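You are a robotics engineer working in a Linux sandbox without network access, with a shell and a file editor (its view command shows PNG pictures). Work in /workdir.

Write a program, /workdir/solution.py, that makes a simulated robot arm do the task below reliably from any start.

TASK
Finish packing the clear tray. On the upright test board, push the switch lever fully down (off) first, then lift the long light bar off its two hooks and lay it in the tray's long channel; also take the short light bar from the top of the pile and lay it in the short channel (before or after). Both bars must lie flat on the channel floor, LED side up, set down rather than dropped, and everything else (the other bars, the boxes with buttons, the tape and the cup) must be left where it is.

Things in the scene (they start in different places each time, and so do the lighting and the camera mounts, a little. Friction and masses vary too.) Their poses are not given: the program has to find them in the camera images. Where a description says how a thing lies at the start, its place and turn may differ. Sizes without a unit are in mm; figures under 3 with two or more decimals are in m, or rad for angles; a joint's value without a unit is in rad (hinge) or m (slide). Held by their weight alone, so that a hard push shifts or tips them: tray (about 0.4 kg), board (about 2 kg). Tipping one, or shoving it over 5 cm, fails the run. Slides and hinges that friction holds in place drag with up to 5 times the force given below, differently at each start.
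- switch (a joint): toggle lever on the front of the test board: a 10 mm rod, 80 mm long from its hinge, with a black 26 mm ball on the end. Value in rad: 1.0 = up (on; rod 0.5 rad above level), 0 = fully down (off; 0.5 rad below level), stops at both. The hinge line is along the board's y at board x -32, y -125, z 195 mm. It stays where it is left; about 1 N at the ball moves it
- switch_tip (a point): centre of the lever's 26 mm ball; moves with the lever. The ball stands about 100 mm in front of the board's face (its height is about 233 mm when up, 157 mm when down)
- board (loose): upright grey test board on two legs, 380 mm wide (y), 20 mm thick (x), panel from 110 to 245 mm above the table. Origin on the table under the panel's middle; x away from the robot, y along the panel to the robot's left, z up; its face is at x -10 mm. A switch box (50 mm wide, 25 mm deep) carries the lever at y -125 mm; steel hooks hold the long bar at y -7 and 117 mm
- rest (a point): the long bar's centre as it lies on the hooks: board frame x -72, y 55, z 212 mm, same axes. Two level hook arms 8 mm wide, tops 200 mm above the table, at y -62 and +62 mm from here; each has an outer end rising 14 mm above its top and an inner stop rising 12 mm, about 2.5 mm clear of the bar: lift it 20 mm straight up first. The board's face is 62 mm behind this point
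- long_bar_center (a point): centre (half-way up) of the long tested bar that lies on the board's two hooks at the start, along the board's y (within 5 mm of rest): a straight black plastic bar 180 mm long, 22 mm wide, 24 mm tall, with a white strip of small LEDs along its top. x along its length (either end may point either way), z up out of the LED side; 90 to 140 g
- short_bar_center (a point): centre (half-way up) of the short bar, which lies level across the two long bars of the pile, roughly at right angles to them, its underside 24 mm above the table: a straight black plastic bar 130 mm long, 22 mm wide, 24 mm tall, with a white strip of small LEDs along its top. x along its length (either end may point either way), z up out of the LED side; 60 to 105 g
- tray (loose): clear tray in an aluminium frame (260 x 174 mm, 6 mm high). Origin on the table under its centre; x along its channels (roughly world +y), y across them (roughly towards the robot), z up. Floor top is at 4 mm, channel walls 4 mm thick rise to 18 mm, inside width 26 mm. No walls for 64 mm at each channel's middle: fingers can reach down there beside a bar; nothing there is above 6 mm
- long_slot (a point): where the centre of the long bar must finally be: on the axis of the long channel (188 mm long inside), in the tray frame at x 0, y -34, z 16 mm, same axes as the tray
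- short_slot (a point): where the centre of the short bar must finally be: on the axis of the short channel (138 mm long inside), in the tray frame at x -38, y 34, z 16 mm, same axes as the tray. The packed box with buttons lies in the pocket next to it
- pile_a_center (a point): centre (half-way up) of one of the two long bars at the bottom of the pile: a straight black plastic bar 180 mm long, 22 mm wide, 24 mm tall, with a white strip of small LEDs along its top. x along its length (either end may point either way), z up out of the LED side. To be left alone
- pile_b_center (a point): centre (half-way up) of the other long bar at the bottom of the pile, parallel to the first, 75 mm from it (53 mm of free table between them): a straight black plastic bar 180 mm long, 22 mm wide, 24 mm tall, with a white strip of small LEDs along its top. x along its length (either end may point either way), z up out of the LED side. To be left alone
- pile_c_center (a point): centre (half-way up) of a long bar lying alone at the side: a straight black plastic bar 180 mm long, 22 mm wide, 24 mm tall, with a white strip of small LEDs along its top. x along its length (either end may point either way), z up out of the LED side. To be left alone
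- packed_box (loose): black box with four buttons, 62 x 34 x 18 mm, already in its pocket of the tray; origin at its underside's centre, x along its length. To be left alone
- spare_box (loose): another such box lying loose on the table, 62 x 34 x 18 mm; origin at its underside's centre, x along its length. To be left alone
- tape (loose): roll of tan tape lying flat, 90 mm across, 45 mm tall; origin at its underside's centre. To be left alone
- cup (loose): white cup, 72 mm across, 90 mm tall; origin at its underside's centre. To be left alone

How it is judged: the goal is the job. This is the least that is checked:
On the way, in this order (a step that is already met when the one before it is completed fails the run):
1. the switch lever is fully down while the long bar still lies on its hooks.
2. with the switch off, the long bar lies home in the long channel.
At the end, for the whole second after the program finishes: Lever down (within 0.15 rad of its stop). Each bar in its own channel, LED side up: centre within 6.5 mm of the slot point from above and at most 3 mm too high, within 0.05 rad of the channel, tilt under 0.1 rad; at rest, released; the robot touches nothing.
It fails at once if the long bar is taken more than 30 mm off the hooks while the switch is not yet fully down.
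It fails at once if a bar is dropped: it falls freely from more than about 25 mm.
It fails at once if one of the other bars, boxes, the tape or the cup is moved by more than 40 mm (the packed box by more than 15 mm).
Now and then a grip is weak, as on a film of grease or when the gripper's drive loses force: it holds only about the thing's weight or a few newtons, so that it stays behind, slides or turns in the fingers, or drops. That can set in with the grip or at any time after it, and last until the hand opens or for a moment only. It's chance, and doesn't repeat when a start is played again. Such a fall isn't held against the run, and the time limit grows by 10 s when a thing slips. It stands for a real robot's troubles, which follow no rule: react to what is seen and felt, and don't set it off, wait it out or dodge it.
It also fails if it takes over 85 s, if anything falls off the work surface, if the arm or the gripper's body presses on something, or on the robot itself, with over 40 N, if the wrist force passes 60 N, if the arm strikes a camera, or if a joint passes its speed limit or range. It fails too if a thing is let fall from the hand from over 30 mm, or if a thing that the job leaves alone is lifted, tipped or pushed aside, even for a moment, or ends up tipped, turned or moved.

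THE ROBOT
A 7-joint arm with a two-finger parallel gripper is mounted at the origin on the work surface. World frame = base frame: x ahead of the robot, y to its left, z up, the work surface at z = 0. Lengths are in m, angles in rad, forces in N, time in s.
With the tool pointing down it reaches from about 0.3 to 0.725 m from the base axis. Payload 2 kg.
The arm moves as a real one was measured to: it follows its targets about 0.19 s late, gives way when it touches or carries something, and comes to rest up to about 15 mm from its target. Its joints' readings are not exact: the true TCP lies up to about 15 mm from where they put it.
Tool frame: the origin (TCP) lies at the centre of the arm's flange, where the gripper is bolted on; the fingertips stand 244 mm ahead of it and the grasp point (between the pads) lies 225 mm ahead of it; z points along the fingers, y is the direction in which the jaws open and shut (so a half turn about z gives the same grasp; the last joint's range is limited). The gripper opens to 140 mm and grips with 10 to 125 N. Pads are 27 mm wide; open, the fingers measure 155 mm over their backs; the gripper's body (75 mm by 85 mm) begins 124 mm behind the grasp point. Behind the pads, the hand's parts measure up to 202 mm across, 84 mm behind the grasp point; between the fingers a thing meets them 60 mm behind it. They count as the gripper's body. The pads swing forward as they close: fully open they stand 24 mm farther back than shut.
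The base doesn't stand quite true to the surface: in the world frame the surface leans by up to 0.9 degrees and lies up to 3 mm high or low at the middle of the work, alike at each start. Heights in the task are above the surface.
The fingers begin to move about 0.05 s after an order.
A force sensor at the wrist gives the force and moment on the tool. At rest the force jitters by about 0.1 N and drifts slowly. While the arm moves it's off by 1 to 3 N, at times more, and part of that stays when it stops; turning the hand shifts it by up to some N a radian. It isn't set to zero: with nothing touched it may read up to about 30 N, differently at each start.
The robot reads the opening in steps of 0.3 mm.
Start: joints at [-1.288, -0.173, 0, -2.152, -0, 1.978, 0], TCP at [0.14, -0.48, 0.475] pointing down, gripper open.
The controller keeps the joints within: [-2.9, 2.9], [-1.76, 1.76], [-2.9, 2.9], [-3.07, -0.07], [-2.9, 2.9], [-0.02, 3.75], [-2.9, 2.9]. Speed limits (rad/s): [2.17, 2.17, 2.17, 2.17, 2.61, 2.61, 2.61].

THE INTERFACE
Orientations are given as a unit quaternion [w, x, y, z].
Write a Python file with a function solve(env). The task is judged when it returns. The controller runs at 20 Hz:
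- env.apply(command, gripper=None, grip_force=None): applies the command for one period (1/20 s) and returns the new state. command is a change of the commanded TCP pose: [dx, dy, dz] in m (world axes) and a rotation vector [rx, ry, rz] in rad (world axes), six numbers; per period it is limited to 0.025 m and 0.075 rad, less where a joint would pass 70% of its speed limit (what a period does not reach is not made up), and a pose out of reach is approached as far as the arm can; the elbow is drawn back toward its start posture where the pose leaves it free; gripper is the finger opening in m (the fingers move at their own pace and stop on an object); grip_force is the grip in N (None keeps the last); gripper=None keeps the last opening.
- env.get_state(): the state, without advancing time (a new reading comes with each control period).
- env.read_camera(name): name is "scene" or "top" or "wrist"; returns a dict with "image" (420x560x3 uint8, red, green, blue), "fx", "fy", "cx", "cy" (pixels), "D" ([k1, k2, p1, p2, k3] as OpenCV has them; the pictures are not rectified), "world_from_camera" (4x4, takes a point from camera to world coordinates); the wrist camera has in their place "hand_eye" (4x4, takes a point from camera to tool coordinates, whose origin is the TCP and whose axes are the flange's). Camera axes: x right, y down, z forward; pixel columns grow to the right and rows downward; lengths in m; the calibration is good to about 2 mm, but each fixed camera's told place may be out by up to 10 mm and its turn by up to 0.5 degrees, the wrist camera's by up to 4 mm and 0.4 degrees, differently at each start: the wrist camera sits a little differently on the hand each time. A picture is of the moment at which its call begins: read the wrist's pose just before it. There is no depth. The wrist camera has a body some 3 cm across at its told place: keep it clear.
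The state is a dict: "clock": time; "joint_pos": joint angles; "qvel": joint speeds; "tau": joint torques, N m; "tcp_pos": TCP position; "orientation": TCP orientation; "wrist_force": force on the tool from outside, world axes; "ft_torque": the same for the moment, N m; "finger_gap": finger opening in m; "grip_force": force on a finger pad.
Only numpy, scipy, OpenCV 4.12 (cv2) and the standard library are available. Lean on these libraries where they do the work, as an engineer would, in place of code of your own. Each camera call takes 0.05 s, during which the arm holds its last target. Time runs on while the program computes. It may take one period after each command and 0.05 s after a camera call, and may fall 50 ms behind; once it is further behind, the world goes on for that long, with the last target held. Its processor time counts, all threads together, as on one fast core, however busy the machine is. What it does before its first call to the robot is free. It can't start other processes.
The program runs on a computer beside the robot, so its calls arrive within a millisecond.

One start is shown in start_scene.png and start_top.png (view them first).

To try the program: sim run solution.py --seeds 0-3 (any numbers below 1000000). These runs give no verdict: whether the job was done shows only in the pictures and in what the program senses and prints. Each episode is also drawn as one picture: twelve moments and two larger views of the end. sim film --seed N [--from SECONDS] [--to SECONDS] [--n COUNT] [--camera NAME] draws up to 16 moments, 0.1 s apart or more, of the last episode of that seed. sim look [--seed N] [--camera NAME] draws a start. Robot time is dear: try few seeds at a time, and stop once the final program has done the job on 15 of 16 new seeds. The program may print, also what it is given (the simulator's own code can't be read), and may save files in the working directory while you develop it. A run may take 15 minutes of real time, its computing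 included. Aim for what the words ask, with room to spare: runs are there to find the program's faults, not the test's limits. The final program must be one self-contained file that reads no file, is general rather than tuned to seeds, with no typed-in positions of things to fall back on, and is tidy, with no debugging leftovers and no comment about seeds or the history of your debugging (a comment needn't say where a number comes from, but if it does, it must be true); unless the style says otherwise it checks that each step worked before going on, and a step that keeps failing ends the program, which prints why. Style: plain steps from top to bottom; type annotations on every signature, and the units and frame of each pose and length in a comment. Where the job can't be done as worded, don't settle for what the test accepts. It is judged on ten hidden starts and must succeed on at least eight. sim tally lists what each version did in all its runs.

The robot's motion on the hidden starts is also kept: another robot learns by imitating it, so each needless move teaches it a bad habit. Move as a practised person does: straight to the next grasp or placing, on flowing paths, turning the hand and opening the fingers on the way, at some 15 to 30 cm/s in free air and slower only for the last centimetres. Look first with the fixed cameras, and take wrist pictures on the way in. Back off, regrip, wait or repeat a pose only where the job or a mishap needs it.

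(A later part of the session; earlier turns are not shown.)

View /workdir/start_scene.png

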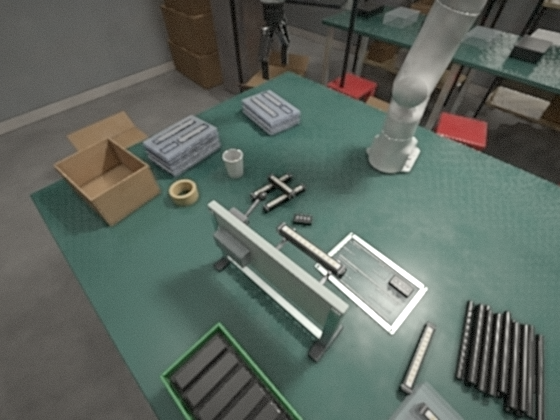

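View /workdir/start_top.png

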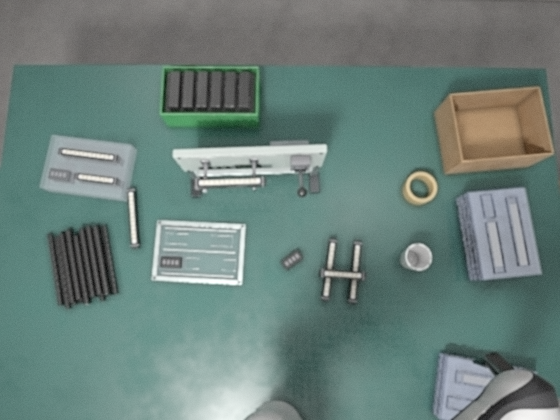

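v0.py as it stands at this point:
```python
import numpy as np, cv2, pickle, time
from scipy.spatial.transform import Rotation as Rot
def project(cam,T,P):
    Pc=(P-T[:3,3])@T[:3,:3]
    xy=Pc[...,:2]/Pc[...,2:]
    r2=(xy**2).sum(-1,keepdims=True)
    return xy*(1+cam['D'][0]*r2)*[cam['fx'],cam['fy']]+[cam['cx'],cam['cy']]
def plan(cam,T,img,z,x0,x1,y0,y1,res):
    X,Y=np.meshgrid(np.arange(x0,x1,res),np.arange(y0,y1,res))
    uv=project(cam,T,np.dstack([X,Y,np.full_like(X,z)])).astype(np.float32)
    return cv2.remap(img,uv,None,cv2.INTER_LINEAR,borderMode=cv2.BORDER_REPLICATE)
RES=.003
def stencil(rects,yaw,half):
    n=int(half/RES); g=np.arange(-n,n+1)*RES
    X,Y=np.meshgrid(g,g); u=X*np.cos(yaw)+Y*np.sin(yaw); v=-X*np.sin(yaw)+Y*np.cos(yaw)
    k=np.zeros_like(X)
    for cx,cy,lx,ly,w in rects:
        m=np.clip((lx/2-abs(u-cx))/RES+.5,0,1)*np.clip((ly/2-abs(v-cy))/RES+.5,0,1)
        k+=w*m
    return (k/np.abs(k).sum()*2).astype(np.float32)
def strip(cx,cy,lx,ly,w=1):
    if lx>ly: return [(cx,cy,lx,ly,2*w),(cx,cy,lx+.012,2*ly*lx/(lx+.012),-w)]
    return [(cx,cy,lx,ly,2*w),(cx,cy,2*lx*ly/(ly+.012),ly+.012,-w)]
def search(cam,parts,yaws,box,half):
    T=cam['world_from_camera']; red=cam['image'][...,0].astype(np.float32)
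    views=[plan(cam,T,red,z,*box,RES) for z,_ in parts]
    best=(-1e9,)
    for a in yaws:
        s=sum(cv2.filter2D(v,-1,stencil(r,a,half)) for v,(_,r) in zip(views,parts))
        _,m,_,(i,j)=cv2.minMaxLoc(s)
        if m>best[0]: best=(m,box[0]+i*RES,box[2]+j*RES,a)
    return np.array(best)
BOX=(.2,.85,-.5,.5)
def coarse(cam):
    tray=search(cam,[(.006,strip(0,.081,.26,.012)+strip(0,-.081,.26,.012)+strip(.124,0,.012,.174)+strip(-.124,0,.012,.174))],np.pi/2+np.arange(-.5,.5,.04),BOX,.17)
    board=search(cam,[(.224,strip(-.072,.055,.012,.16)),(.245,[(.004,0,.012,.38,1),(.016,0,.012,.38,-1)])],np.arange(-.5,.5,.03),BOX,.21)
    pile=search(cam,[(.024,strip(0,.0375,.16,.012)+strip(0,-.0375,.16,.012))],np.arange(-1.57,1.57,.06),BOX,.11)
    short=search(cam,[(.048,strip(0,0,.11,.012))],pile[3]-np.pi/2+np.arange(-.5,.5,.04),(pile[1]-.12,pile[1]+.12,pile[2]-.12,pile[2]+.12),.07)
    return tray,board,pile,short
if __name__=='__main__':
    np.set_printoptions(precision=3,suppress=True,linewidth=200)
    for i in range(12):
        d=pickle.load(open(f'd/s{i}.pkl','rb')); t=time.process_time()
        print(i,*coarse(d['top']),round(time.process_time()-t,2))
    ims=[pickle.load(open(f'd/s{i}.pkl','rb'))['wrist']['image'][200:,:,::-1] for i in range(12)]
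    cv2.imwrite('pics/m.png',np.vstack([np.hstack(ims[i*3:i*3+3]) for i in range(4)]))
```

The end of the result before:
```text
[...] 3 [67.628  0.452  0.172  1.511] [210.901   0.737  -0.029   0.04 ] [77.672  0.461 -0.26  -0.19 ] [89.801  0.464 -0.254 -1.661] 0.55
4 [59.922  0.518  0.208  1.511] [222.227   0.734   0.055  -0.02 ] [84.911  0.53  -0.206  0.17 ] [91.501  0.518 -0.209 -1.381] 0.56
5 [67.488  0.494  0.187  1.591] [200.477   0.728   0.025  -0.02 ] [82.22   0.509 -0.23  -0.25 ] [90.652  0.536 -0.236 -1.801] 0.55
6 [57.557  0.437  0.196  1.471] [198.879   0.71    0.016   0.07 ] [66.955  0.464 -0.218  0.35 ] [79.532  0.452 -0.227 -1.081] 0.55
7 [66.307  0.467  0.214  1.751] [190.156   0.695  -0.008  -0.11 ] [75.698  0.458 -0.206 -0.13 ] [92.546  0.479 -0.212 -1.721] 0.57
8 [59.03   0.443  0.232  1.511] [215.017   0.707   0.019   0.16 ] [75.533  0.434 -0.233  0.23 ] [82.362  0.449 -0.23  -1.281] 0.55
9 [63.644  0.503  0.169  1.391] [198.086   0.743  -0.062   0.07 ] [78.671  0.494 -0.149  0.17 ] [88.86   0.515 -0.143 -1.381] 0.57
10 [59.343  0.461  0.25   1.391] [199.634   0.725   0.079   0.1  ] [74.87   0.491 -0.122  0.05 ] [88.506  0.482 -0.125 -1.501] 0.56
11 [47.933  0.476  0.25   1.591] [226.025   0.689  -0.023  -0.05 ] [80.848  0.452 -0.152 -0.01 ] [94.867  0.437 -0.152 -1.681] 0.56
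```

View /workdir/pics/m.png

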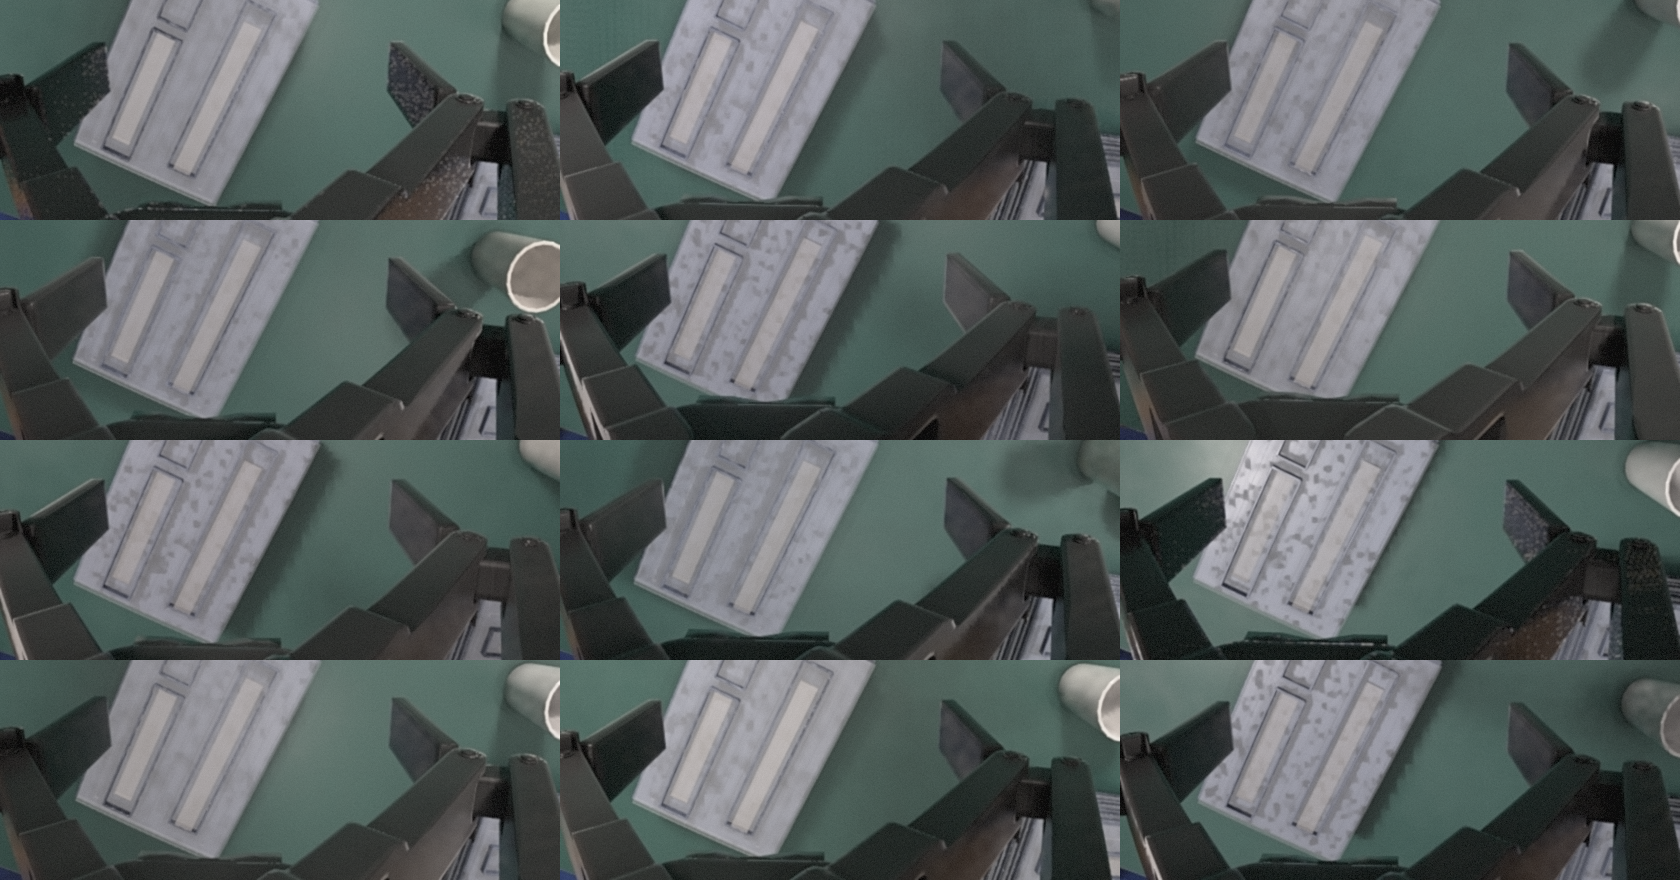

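```bash
cd /workdir; (sed '/^if __name__/,$d' v0.py; cat <<'E'
def solve(env):
    log=[];pics=[]
    s=env.get_state()
    cp=s['tcp_pos'].copy(); cR=Rot.from_quat(s['orientation'],scalar_first=True)
    top=env.read_camera('top')
    tray,board,pile,short=coarse(top)
    def down(yaw): return Rot.from_euler('z',yaw)*Rot.from_euler('x',np.pi)
    def step(p,R,g=None):
        nonlocal cp,cR
        s=env.apply(np.r_[p-cp,(R*cR.inv()).as_rotvec()],gripper=g); cp=p.copy();cR=R
        log.append((cp,cR.as_quat(),s))
    def go(p,yaw,T,g=None,wait=.8,mid=None):
        p=np.array(p)+[0,0,.244];p0=cp.copy();R0=cR;rv=(down(yaw)*R0.inv()).as_rotvec();n=int(T*20)
        for i in range(1,n+1):
            u=i/n;u=u*u*(3-2*u)
            step(p0+u*(p-p0),Rot.from_rotvec(u*rv)*R0,g)
            if mid and i==n//2: pic(mid)
        for i in range(int(wait*20)): step(p,cR)
    def pic(n):
        s=env.get_state();pics.append((n,s,env.read_camera('wrist')))
    go([*short[1:3],.16],short[3],2.5,.055);pic('short160')
    go([*short[1:3],.08],short[3],.8,mid='shortmoving');pic('short80')
    go([*tray[1:3],.14],tray[3]-np.pi,2.,mid='traymoving');pic('tray140')
    go([*tray[1:3],.05],tray[3]-np.pi,1.,.022);pic('tray50')
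    for d in ([.002,0,0],[.004,0,0],[.006,0,0],[.004,0,0],[.002,0,0],[0,0,0],[0,.002,0],[0,.004,0],[0,.002,0],[0,0,0],[0,0,.002],[0,0,.004],[0,0,0]):
        go(np.array([*tray[1:3],.05])+d,tray[3]-np.pi,.1,wait=.6)
    pic('tray50b')
    c,sn=np.cos(board[3]),np.sin(board[3]);B=lambda x,y,z:[board[1]+c*x-sn*y,board[2]+sn*x+c*y,z]
    go([*tray[1:3],.3],board[3]-np.pi/2,1.3,0,wait=0)
    go(B(-.105,-.125,.29),board[3]-np.pi/2,1.5);pic('switch')
    go(B(-.072,.055,.29),board[3]-np.pi/2,1.2,.055);pic('long290')
    go(B(-.072,.055,.25),board[3]-np.pi/2,.6);pic('long250')
    pickle.dump((log,pics,(tray,board,pile,short)),open('d/ex.pkl','wb'))
E
) > ex.py; sim run ex.py --seeds 0; python3 - <<'E'
import pickle,cv2,numpy as np
from scipy.spatial.transform import Rotation as Rot
np.set_printoptions(precision=1,suppress=True,linewidth=200)
log,pics,c=pickle.load(open('d/ex.pkl','rb'))
for i,(p,q,s) in enumerate(log):
    if i%3==0: print(round(s['clock'],2),p*1e3,(s['tcp_pos']-p)*1e3,(Rot.from_quat(s['orientation'],scalar_first=True)*Rot.from_quat(q).inv()).as_rotvec()*1e3,s['wrist_force'],round(s['finger_gap']*1e3,1))
ims=[c['image'][...,::-1] for n,s,c in pics]; del ims[6]
cv2.imwrite('pics/m.png',np.vstack([np.hstack(ims[i*3:i*3+3]) for i in range(3)]))
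E
```

View /workdir/pics/m.png

```text
seed 0: ran (27.99 s, 0.54 s of it while the program computed)
  peaks (forces smoothed over 0.04 s; joint_speed as a share of its limit): {'wrist_N': 1.47, 'joint_speed': 0.36}
seed 0 drawn, picture: /workdir/pics/film_13_0.png
1 run
0.64 [ 140.1 -479.8  475.8] [-0.4 -0.4  0.1] [-0.  -0.   0.8] [  7.2  13.9 -23.3] 140.0
0.79 [ 145.8 -474.5  474.6] [-5.8 -5.6  1.3] [-0.1  0.1 12.8] [  6.9  14.1 -24. ] 105.2
0.94 [ 157.6 -463.6  472. ] [-14.  -15.2   3.4] [ 0.4  1.5 35.7] [  6.3  12.8 -23.8] 67.6
1.09 [ 174.6 -447.9  468.4] [-20.1 -25.4   3.8] [ 6.1  6.2 53.3] [  6.4  13.5 -23.4] 55.0
1.24 [ 196.1 -428.1  463.8] [-23.6 -32.4   4.1] [13.7 13.7 68.6] [  6.   14.3 -23.7] 55.0
1.39 [ 220.9 -405.2  458.5] [-25.9 -36.6   5.3] [18.3 17.7 80.9] [  7.2  14.9 -24.1] 55.0
1.54 [ 248.5 -379.8  452.6] [-27.7 -39.    6.7] [18.1 18.5 90.2] [  6.8  15.  -23.5] 55.0
1.69 [ 277.7 -352.8  446.4] [-29.1 -40.    7.4] [16.9 18.8 96.7] [  7.6  13.1 -24.3] 55.0
1.84 [ 307.8 -325.1  439.9] [-30.  -39.8   7.7] [ 15.   19.  100.7] [  8.2  13.8 -24. ] 55.0
1.99 [ 338.  -297.3  433.5] [-30.3 -38.4   7.8] [ 12.3  19.3 102.1] [  8.5  14.4 -23.4] 55.0
2.14 [ 367.2 -270.3  427.2] [-30.5 -35.7   8.2] [  7.9  19.1 100.7] [  7.2  14.9 -23.5] 55.0
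2.29 [ 394.7 -244.9  421.4] [-31.5 -31.1  10.1] [-0.4 18.3 96.5] [  9.4  14.7 -22.9] 55.0
2.44 [ 419.6 -222.   416. ] [-32.1 -25.9   9.9] [-8.8 16.5 89.8] [  8.8  15.  -24.7] 55.0
2.59 [ 441.  -202.3  411.5] [-31.8 -20.4   7.3] [-10.6  14.1  79.6] [  7.5  13.4 -23.7] 55.0
2.74 [ 458.1 -186.5  407.8] [-28.6 -15.4   5.9] [-4.8  8.9 65.8] [  9.5  15.1 -25.6] 55.0
2.89 [ 469.9 -175.6  405.3] [-23.  -10.2   4.9] [ 4.5  3.7 49.3] [  9.2  12.3 -22.9] 55.0
3.04 [ 475.6 -170.4  404.1] [-15.5  -4.4   3.2] [ 9.1  3.3 32.7] [  9.2  13.5 -22.7] 55.0
3.19 [ 476. -170.  404.] [-7.4  1.9  1. ] [11.7  5.  18.8] [  9.4  12.9 -23.5] 55.0
3.34 [ 476. -170.  404.] [-4.7  2.8 -0. ] [13.8  5.9 13.2] [  9.   13.  -23.7] 55.0
3.49 [ 476. -170.  404.] [-4.7  1.2 -0.1] [14.7  5.7 10.5] [  8.6  13.3 -23.5] 55.0
3.64 [ 476. -170.  404.] [-4.9  0.5  0.1] [15.   5.3  9.6] [  8.5  13.  -23.8] 55.0
3.79 [ 476. -170.  404.] [-4.9  0.8  0.3] [15.   5.1  9.6] [  8.7  13.1 -23.6] 55.0
3.99 [ 476.  -170.   403.1] [-4.8  1.   1.2] [15.2  5.1  9.8] [  8.7  13.4 -23.5] 55.0
4.14 [ 476.  -170.   391.5] [-4.6  1.  12.3] [15.3  5.2  9.8] [  8.4  12.7 -23.5] 55.0
4.29 [ 476.  -170.   371.5] [-2.6  0.3 27.4] [14.2  1.9  9.6] [  8.8  13.2 -22.7] 55.0
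4.49 [ 476.  -170.   349.3] [-0.8 -0.6 26.7] [15.   1.   9.3] [  9.1  13.9 -24.2] 55.0
4.64 [ 476.  -170.   331.4] [-0.4 -1.  25.4] [16.6  2.8  9.1] [  9.9  13.  -23.8] 55.0
4.79 [ 476. -170.  324.] [-0.4 -1.1 14.3] [17.6  4.3  8.9] [  8.5  12.7 -24.6] 55.0
4.94 [ 476. -170.  324.] [-0.2 -1.2  2.3] [20.6  8.7  8.9] [  9.4  13.4 -24. ] 55.0
5.09 [ 476. -170.  324.] [ 0.1 -1.3 -0.2] [21.7 10.2  8.9] [  8.6  13.1 -23.8] 55.0
5.24 [ 476. -170.  324.] [ 0.3 -1.1 -0.2] [21.2  9.6  9.2] [  8.7  12.8 -23.4] 55.0
5.39 [ 476. -170.  324.] [ 0.4 -1.  -0.2] [20.8  9.6  9.4] [  8.7  13.  -23.6] 55.0
5.54 [ 476. -170.  324.] [ 0.4 -1.  -0.2] [20.6  9.8  9.4] [  8.9  12.8 -23.7] 55.0
5.74 [ 476.  -167.6  324.4] [ 0.4 -3.4 -0.7] [20.2 10.   5.3] [  9.   12.9 -23.5] 55.0
5.89 [ 475.9 -155.9  326.6] [  1.  -13.6  -2.9] [ 20.   10.3 -12.1] [  8.7  11.8 -23.2] 55.0
6.04 [ 475.7 -136.   330.2] [  3.8 -25.8  -6.5] [ 19.6  10.7 -30.6] [  9.5  12.2 -23.2] 55.0
6.19 [ 475.4 -109.4  335.1] [  7.4 -36.  -10.2] [ 17.6  10.7 -44.1] [  8.7  11.5 -23.4] 55.0
6.34 [475.2 -77.9 340.9] [  9.9 -42.4 -12.5] [ 12.4   8.1 -52.8] [  8.   12.2 -23.1] 55.0
6.49 [474.8 -43.  347.3] [ 11.3 -45.3 -13.4] [  4.7   1.6 -57.5] [  7.   13.2 -25.3] 55.0
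6.64 [474.5  -6.5 354. ] [ 11.5 -46.  -13.7] [ -1.2  -4.3 -59.6] [  9.1  12.8 -23.4] 55.0
6.84 [474.2  30.  360.7] [ 10.1 -37.4 -11.4] [ -3.9  -7.4 -49.1] [  9.   13.2 -22.6] 55.0
6.99 [473.8  64.9 367.1] [  8.4 -43.3 -12.5] [ -4.2  -8.6 -56.1] [  8.8  12.8 -22.9] 55.0
7.14 [473.6  96.4 372.9] [  5.3 -41.  -13.8] [ -5.1 -10.  -52.2] [  7.4  14.7 -21.5] 55.0
7.29 [473.3 123.  377.8] [  2.9 -34.1 -12.8] [ -6.1 -12.1 -42.1] [  6.8  13.9 -24.4] 55.0
7.44 [473.1 142.9 381.4] [  1.  -26.3  -9.7] [ -5.5 -15.2 -29.4] [  6.8  16.  -24.2] 55.0
7.59 [473.  154.6 383.6] [ -1.  -17.5  -5.7] [ -4.1 -18.6 -13.8] [  7.6  14.6 -24. ] 55.0
7.74 [473. 157. 384.] [-2.6 -6.6 -2. ] [ -2.6 -21.    5.1] [  7.1  15.2 -23.3] 55.0
7.89 [473. 157. 384.] [-3.  -1.4 -0.9] [ -1.  -21.3  13.8] [  7.8  14.7 -23.1] 55.0
8.04 [473. 157. 384.] [-2.5 -2.2 -1.4] [  1.  -19.6  12.1] [  7.5  14.2 -23.6] 55.0
8.19 [473. 157. 384.] [-1.9 -3.3 -1.9] [  2.9 -17.9   9.9] [  7.7  14.2 -23.3] 55.0
8.34 [473. 157. 384.] [-1.8 -3.4 -2. ] [  4.5 -17.2   9.9] [  7.3  13.9 -22.9] 55.0
8.49 [473. 157. 384.] [-1.9 -3.1 -1.9] [  6.  -17.   10.5] [  7.6  14.  -23.3] 55.0
8.69 [473.  157.  378.5] [-1.9 -3.   3.6] [  7.6 -16.6  11. ] [  7.4  14.  -23.3] 32.5
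8.84 [473.  157.  364.6] [-1.8 -2.9 15.4] [  8.4 -11.7  11.1] [  7.2  14.2 -23.3] 22.1
8.99 [473.  157.  345.7] [-1.  -2.6 26.1] [8.8 3.5 9.7] [  6.9  13.  -21.8] 22.1
9.14 [473.  157.  325.7] [ 0.3 -2.4 30. ] [11.1  8.5  8.2] [  8.2  14.  -22.4] 22.1
9.29 [473.  157.  308.1] [ 0.7 -2.5 26.4] [11.3 11.   7.5] [  8.2  13.7 -24.4] 22.1
9.44 [473.  157.  296.5] [ 0.8 -2.6 18. ] [11.  14.2  7.3] [  7.   14.5 -22.7] 22.1
9.59 [473. 157. 294.] [ 1.1 -2.5  6.3] [10.6 17.8  7.2] [  8.4  13.6 -23.5] 22.1
9.74 [473. 157. 294.] [ 1.5 -2.3  0.3] [10.4 20.9  7.2] [  7.3  13.7 -24.1] 22.1
9.89 [473. 157. 294.] [ 1.6 -2.1 -0.1] [10.  20.6  7.4] [  7.2  13.5 -23.5] 22.1
10.04 [473. 157. 294.] [ 1.6 -2.  -0.1] [ 9.6 20.2  7.7] [  7.3  13.7 -23.3] 22.1
10.19 [473. 157. 294.] [ 1.6 -1.9 -0.1] [ 9.1 20.   7.8] [  7.6  14.  -23.2] 22.1
10.34 [473. 157. 294.] [ 1.6 -2.  -0.2] [ 8.6 19.9  7.8] [  7.5  13.6 -23.5] 22.1
10.54 [475. 157. 294.] [-0.4 -2.  -0.2] [ 8.1 19.6  7.8] [  7.7  13.7 -23.3] 22.1
10.69 [475. 157. 294.] [-0.2 -2.3 -0.2] [ 7.9 18.8  7.1] [  7.8  13.7 -23. ] 22.1
10.84 [475. 157. 294.] [-0.1 -2.5 -0.2] [ 7.5 18.6  6.7] [  7.6  13.7 -23.3] 22.1
10.99 [475. 157. 294.] [-0.1 -2.5 -0.2] [ 7.2 18.5  6.8] [  7.4  14.  -23.4] 22.1
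11.14 [476. 157. 294.] [-1.2 -2.4 -0.2] [ 6.8 18.4  6.9] [  7.1  13.7 -23.2] 22.1
11.29 [477. 157. 294.] [-2.1 -2.5 -0.2] [ 6.6 17.9  6.7] [  7.1  13.7 -23.5] 22.1
11.44 [477. 157. 294.] [-1.9 -2.9 -0.2] [ 6.4 17.4  5.9] [  7.3  13.7 -23.9] 22.1
11.59 [477. 157. 294.] [-1.9 -3.  -0.2] [ 6.1 17.3  5.8] [  7.3  14.  -23.3] 22.1
11.74 [477. 157. 294.] [-1.9 -2.9 -0.2] [ 5.8 17.2  5.9] [  7.3  13.9 -23.7] 22.1
11.89 [479. 157. 294.] [-3.9 -2.9 -0.2] [ 5.5 17.1  6. ] [  7.7  13.7 -23.8] 22.1
12.04 [479. 157. 294.] [-3.4 -3.   0.2] [ 5.6 16.   5.4] [  7.3  13.8 -23.8] 22.1
12.19 [479. 157. 294.] [-2.9 -3.2  0.7] [ 5.7 14.7  4.9] [  7.5  13.8 -23.7] 22.1
12.34 [479. 157. 294.] [-2.9 -3.2  0.7] [ 5.5 14.5  4.8] [  7.5  14.  -23.8] 22.1
12.49 [479. 157. 294.] [-2.9 -3.1  0.7] [ 5.3 14.5  5. ] [  7.4  14.2 -23.5] 22.1
12.64 [477. 157. 294.] [-0.9 -3.1  0.7] [ 5.1 14.4  5.1] [  7.4  14.1 -23.5] 22.1
12.79 [477. 157. 294.] [-1.  -2.7  0.7] [ 4.9 14.4  5.9] [  7.5  14.4 -23.7] 22.1
12.94 [477. 157. 294.] [-1.1 -2.5  0.7] [ 4.7 14.3  6.3] [  7.6  14.1 -23.7] 22.1
13.09 [477. 157. 294.] [-1.1 -2.6  0.7] [ 4.6 14.3  6.2] [  7.5  14.2 -23.7] 22.1
13.24 [476. 157. 294.] [-0.1 -2.6  0.7] [ 4.4 14.2  6.2] [  7.6  14.1 -23.6] 22.1
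13.39 [475. 157. 294.] [ 0.9 -2.5  0.7] [ 4.2 14.2  6.5] [  7.8  14.  -23.5] 22.1
13.54 [475. 157. 294.] [ 0.8 -2.1  0.7] [ 4.1 14.2  7.2] [  7.1  14.2 -23.6] 22.1
13.69 [475. 157. 294.] [ 0.7 -2.   0.7] [ 4.  14.1  7.4] [  7.5  14.3 -23.4] 22.1
13.84 [475. 157. 294.] [ 0.7 -2.1  0.7] [ 3.8 14.1  7.4] [  7.4  14.  -23.7] 22.1
13.99 [473. 157. 294.] [ 2.8 -2.1  0.7] [ 3.7 14.1  7.3] [  7.3  14.  -23.4] 22.1
14.14 [473. 157. 294.] [ 2.7 -1.8  0.7] [ 3.6 14.   7.9] [  7.4  14.3 -23.8] 22.1
14.29 [473. 157. 294.] [ 2.6 -1.5  0.7] [ 3.5 14.   8.5] [  7.3  14.4 -23.6] 22.1
14.44 [473. 157. 294.] [ 2.6 -1.5  0.7] [ 3.4 14.   8.6] [  7.3  14.2 -23.6] 22.1
14.59 [473. 157. 294.] [ 2.6 -1.5  0.7] [ 3.3 13.9  8.5] [  7.3  14.2 -23.7] 22.1
14.74 [473. 159. 294.] [ 2.5 -3.4  0.7] [ 3.2 13.9  8.7] [  7.2  13.8 -23.8] 22.1
14.89 [473. 159. 294.] [ 2.2 -2.3  0.7] [ 3.1 13.9 10.7] [  7.2  13.7 -23.5] 22.1
15.04 [473. 159. 294.] [ 2.  -1.7  0.7] [ 3.1 13.9 11.6] [  7.2  14.  -23.7] 22.1
15.19 [473. 159. 294.] [ 2.  -1.8  0.7] [ 3.  13.9 11.4] [  7.5  14.2 -23.5] 22.1
15.34 [473. 160. 294.] [ 2.  -2.9  0.7] [ 2.9 13.9 11.1] [  7.2  13.9 -23.6] 22.1
15.49 [473. 161. 294.] [ 1.9 -3.5  0.7] [ 2.8 13.8 11.2] [  7.2  13.7 -23.4] 22.1
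15.64 [473. 161. 294.] [ 1.5 -2.2  0.7] [ 2.8 13.8 11.7] [  7.9  13.7 -23.7] 22.1
15.79 [473. 161. 294.] [ 1.3 -1.8  0.7] [ 2.7 13.8 11.9] [  8.   14.1 -23.8] 22.1
15.94 [473. 161. 294.] [ 1.4 -2.   0.7] [ 2.6 13.8 11.5] [  7.7  14.3 -23.8] 22.1
16.09 [473. 159. 294.] [ 1.5 -0.2  0.7] [ 2.6 13.8 11.3] [  7.7  14.2 -23.5] 22.1
16.24 [473. 159. 294.] [ 1.7 -1.   0.7] [ 2.4 13.8  9.5] [  7.7  13.9 -23.6] 22.1
16.39 [473. 159. 294.] [ 2.  -1.8  0.7] [ 2.4 13.7  7.9] [  7.1  13.8 -23.4] 22.1
16.54 [473. 159. 294.] [ 2.  -1.9  0.7] [ 2.3 13.7  7.7] [  7.3  14.  -23.6] 22.1
16.69 [473. 159. 294.] [ 2.  -1.7  0.7] [ 2.3 13.7  8. ] [  7.2  14.4 -23.7] 22.1
16.84 [473. 157. 294.] [2.  0.2 0.7] [ 2.2 13.7  7.8] [  7.6  14.4 -23.7] 22.1
16.99 [473. 157. 294.] [ 2.4 -0.9  0.7] [ 2.1 13.6  5.6] [  7.5  13.6 -23.6] 22.1
17.14 [473. 157. 294.] [ 2.5 -1.4  0.7] [ 2.  13.6  4.5] [  7.6  14.2 -23.3] 22.1
17.29 [473. 157. 294.] [ 2.5 -1.4  0.7] [ 2.  13.6  4.5] [  7.4  13.7 -23.4] 22.1
17.44 [473. 157. 295.] [ 2.5 -1.3 -0.3] [ 2.  13.6  4.7] [  7.5  13.8 -23.6] 22.1
17.59 [473. 157. 296.] [ 2.5 -1.3 -1.3] [ 2.  13.6  4.7] [  7.6  14.  -23.5] 22.1
17.74 [473. 157. 296.] [ 2.5 -1.3 -1.3] [ 1.9 13.6  4.7] [  7.3  13.8 -23.4] 22.1
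17.89 [473. 157. 296.] [ 2.5 -1.3 -1.3] [ 1.9 13.6  4.7] [  7.4  14.  -23.5] 22.1
18.04 [473. 157. 296.] [ 2.5 -1.3 -1.3] [ 1.9 13.6  4.7] [  7.4  13.9 -23.5] 22.1
18.19 [473. 157. 298.] [ 2.5 -1.3 -3.3] [ 1.9 13.6  4.7] [  7.4  13.8 -23.4] 22.1
18.34 [473. 157. 298.] [ 2.5 -1.3 -3.4] [ 1.8 13.6  4.7] [  7.5  13.7 -23.6] 22.1
18.49 [473. 157. 298.] [ 2.5 -1.3 -3.3] [ 1.8 13.5  4.8] [  7.5  13.8 -23.5] 22.1
18.64 [473. 157. 298.] [ 2.5 -1.3 -3.3] [ 1.8 13.5  4.7] [  7.2  13.7 -23.3] 22.1
18.79 [473. 157. 298.] [ 2.5 -1.3 -3.3] [ 1.8 13.5  4.8] [  7.5  13.7 -23.6] 22.1
18.94 [473. 157. 294.] [ 2.5 -1.3  0.7] [ 1.8 13.5  4.7] [  7.5  13.6 -23.3] 22.1
19.09 [473. 157. 294.] [ 2.5 -1.3  0.6] [ 1.7 13.5  4.7] [  7.4  13.6 -23.7] 22.1
19.24 [473. 157. 294.] [ 2.5 -1.3  0.7] [ 1.7 13.5  4.7] [  7.3  13.9 -23.5] 22.1
19.39 [473. 157. 294.] [ 2.5 -1.3  0.7] [ 1.7 13.5  4.7] [  7.5  14.  -23.4] 22.1
19.59 [473.  157.  295.1] [ 2.5 -1.3 -0.4] [ 1.7 13.5  5.2] [  7.4  13.8 -23.6] 22.1
19.74 [473.  157.  309.9] [  2.5  -1.3 -15.3] [ 1.7 13.5 11.7] [  7.3  13.8 -23.7] 0.0
19.89 [473.  157.  338.6] [  3.2  -1.3 -39.6] [ 4.   5.9 23.3] [  6.5  13.5 -25. ] 0.0
20.04 [473.  157.  376.5] [  5.1  -0.9 -57.5] [ 4.2  4.3 31.5] [  6.6  13.4 -25.2] 0.0
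20.19 [473. 157. 419.] [  6.8  -0.3 -63.1] [ 3.6  4.8 35.8] [  7.6  13.9 -23. ] 0.0
20.34 [473.  157.  461.5] [  6.5  -0.2 -60. ] [ 3.9  1.8 37.1] [  7.9  13.4 -24.3] 0.0
20.49 [473.  157.  499.4] [  4.5  -0.6 -52. ] [ 4.7 -2.6 35.6] [  5.7  13.8 -23.5] 0.0
20.64 [473.  157.  528.1] [  2.2  -1.1 -39.9] [ 5.8 -7.1 31.5] [  8.2  12.8 -23.6] 0.0
20.79 [473.  157.  542.9] [  0.8  -1.4 -23.3] [  7.  -11.   24.8] [  7.1  13.  -22.6] 0.0
20.94 [475.1 154.4 543.9] [-1.3  1.3 -6. ] [  8.1 -14.5  17.3] [  6.8  13.  -22.6] 0.0
21.09 [485.4 141.9 543.3] [-10.6  12.2  -1.1] [  9.6 -16.8  13. ] [  8.2  14.4 -23.3] 0.0
21.24 [502.5 121.2 542.2] [-23.2  24.3  -0.8] [ 12.4 -14.7  -1.5] [  8.1  14.5 -23.1] 0.0
21.39 [524.2  94.8 541. ] [-32.4  32.7  -0.3] [ 14.8 -13.6  -8.6] [  6.6  15.3 -24. ] 0.0
21.54 [548.6  65.2 539.5] [-37.5  35.8   0.3] [ 16.3 -14.7 -12. ] [  5.9  14.8 -22.5] 0.0
21.69 [573.7  34.7 538. ] [-39.5  35.8   0.4] [ 14.9 -18.4 -13.6] [  6.5  14.4 -22.8] 0.0
21.84 [597.4   5.9 536.6] [-38.8  33.7   0.1] [  8.3 -23.4 -13.6] [  9.8  14.4 -22.4] 0.0
21.99 [617.8 -18.9 535.4] [-35.7  29.3  -0.3] [ -2.7 -23.6 -12.7] [  7.7  13.2 -22.3] 0.0
22.14 [632.8 -37.1 534.5] [-29.5  22.1  -0.9] [-13.2 -21.2 -11.8] [  9.   13.9 -24. ] 0.0
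22.29 [640.5 -46.4 534. ] [-19.8  12.1  -2.1] [-16.9 -18.2 -11.3] [  8.   13.7 -23.5] 0.0
22.44 [641. -47. 534.] [-8.6  1.5 -3.6] [-18.6 -15.6 -11.2] [  8.   13.7 -23.9] 0.0
22.59 [641. -47. 534.] [-3.4 -1.3 -4.3] [-20.3 -13.8 -10.8] [  7.7  13.4 -23.3] 0.0
22.74 [641. -47. 534.] [-2.2  0.3 -3.5] [-19.3 -13.8  -7.7] [  7.8  13.8 -23.3] 0.0
22.89 [641. -47. 534.] [-2.   1.3 -2.6] [-17.4 -14.5  -5.6] [  8.2  14.7 -23.4] 0.0
23.04 [641. -47. 534.] [-2.   1.1 -2.5] [-15.6 -14.7  -5.3] [  8.   14.  -23.4] 0.0
23.24 [641.1 -46.1 534. ] [-2.  -0.1 -2.6] [-13.3 -14.6  -5.2] [  7.6  13.8 -23.4] 0.0
23.39 [642.5 -33.6 534. ] [ -3.3 -12.   -2.7] [-11.8 -14.7  -3.6] [  7.6  13.5 -23.6] 34.8
23.54 [645.2  -9.6 534. ] [ -5.4 -28.2  -2.5] [ -8.2 -15.2   7.2] [  8.4  13.7 -23.8] 55.0
23.69 [648.6  21.4 534. ] [ -7.1 -40.   -2.2] [ -1.4 -15.9  12.4] [  4.6  12.4 -23.1] 55.0
23.84 [652.4  55.2 534. ] [ -8.1 -43.6  -1.9] [  5.2 -16.2  14.7] [  9.   13.6 -22.8] 55.0
23.99 [656.1  87.7 534. ] [ -8.9 -40.5  -1.9] [ 11.5 -15.4  16.3] [  7.3  13.7 -23.5] 55.0
24.14 [659.1 114.4 534. ] [ -9.1 -33.2  -2. ] [ 17.2 -13.8  17. ] [  7.8  14.9 -22.8] 55.0
24.29 [660.9 131.3 534. ] [ -8.3 -21.9  -2.1] [ 20.  -12.1  17. ] [  8.3  14.2 -23.8] 55.0
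24.44 [661.3 134.8 534. ] [-6.1 -6.9 -2.5] [ 19.9 -11.1  16.5] [  6.6  14.1 -23.2] 55.0
24.59 [661.3 134.8 534. ] [-3.8 -0.5 -2.9] [ 19.  -10.8  15.6] [  8.   15.1 -22.7] 55.0
24.74 [661.3 134.8 534. ] [-2.6 -0.4 -2.9] [ 18.4 -10.8  14.8] [  7.1  14.  -23.3] 55.0
24.89 [661.3 134.8 534. ] [-2.4 -0.4 -2.5] [ 18.3 -11.1  14.7] [  7.4  14.4 -23.6] 55.0
25.04 [661.3 134.8 534. ] [-2.4 -0.4 -2.2] [ 18.4 -11.3  14.6] [  7.5  13.9 -23.5] 55.0
25.19 [661.3 134.8 534. ] [-2.4 -0.4 -2.1] [ 18.4 -11.3  14.7] [  7.5  14.2 -23.6] 55.0
25.39 [661.3 134.8 527.8] [-2.4 -0.4  4. ] [ 18.4 -11.2  14.7] [  7.4  14.1 -23.4] 55.0
25.54 [661.3 134.8 514. ] [-1.8 -0.3 15.5] [17.7 -7.9 14.5] [  7.9  13.7 -23. ] 55.0
25.69 [661.3 134.8 500.2] [-0.9 -0.1 20. ] [15.1  5.8 14.1] [  6.   13.8 -22.5] 55.0
25.84 [661.3 134.8 494. ] [ 0.5  0.1 11.8] [13.9 12.  13.7] [  7.9  13.5 -23.4] 55.0
25.99 [661.3 134.8 494. ] [1.2 0.2 1. ] [12.8 17.  13.3] [  7.2  13.8 -23.8] 55.0
26.14 [661.3 134.8 494. ] [ 1.1  0.2 -1. ] [12.5 18.6 13.2] [  7.9  13.9 -23.4] 55.0
26.29 [661.3 134.8 494. ] [ 1.1  0.2 -0.9] [12.6 17.9 13.2] [  7.8  14.  -23.7] 55.0
26.44 [661.3 134.8 494. ] [ 1.2  0.1 -0.9] [12.6 17.7 13.1] [  7.8  13.8 -23.4] 55.0
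26.59 [661.3 134.8 494. ] [ 1.2  0.1 -0.9] [12.6 17.7 13. ] [  7.5  13.6 -23.3] 55.0
```

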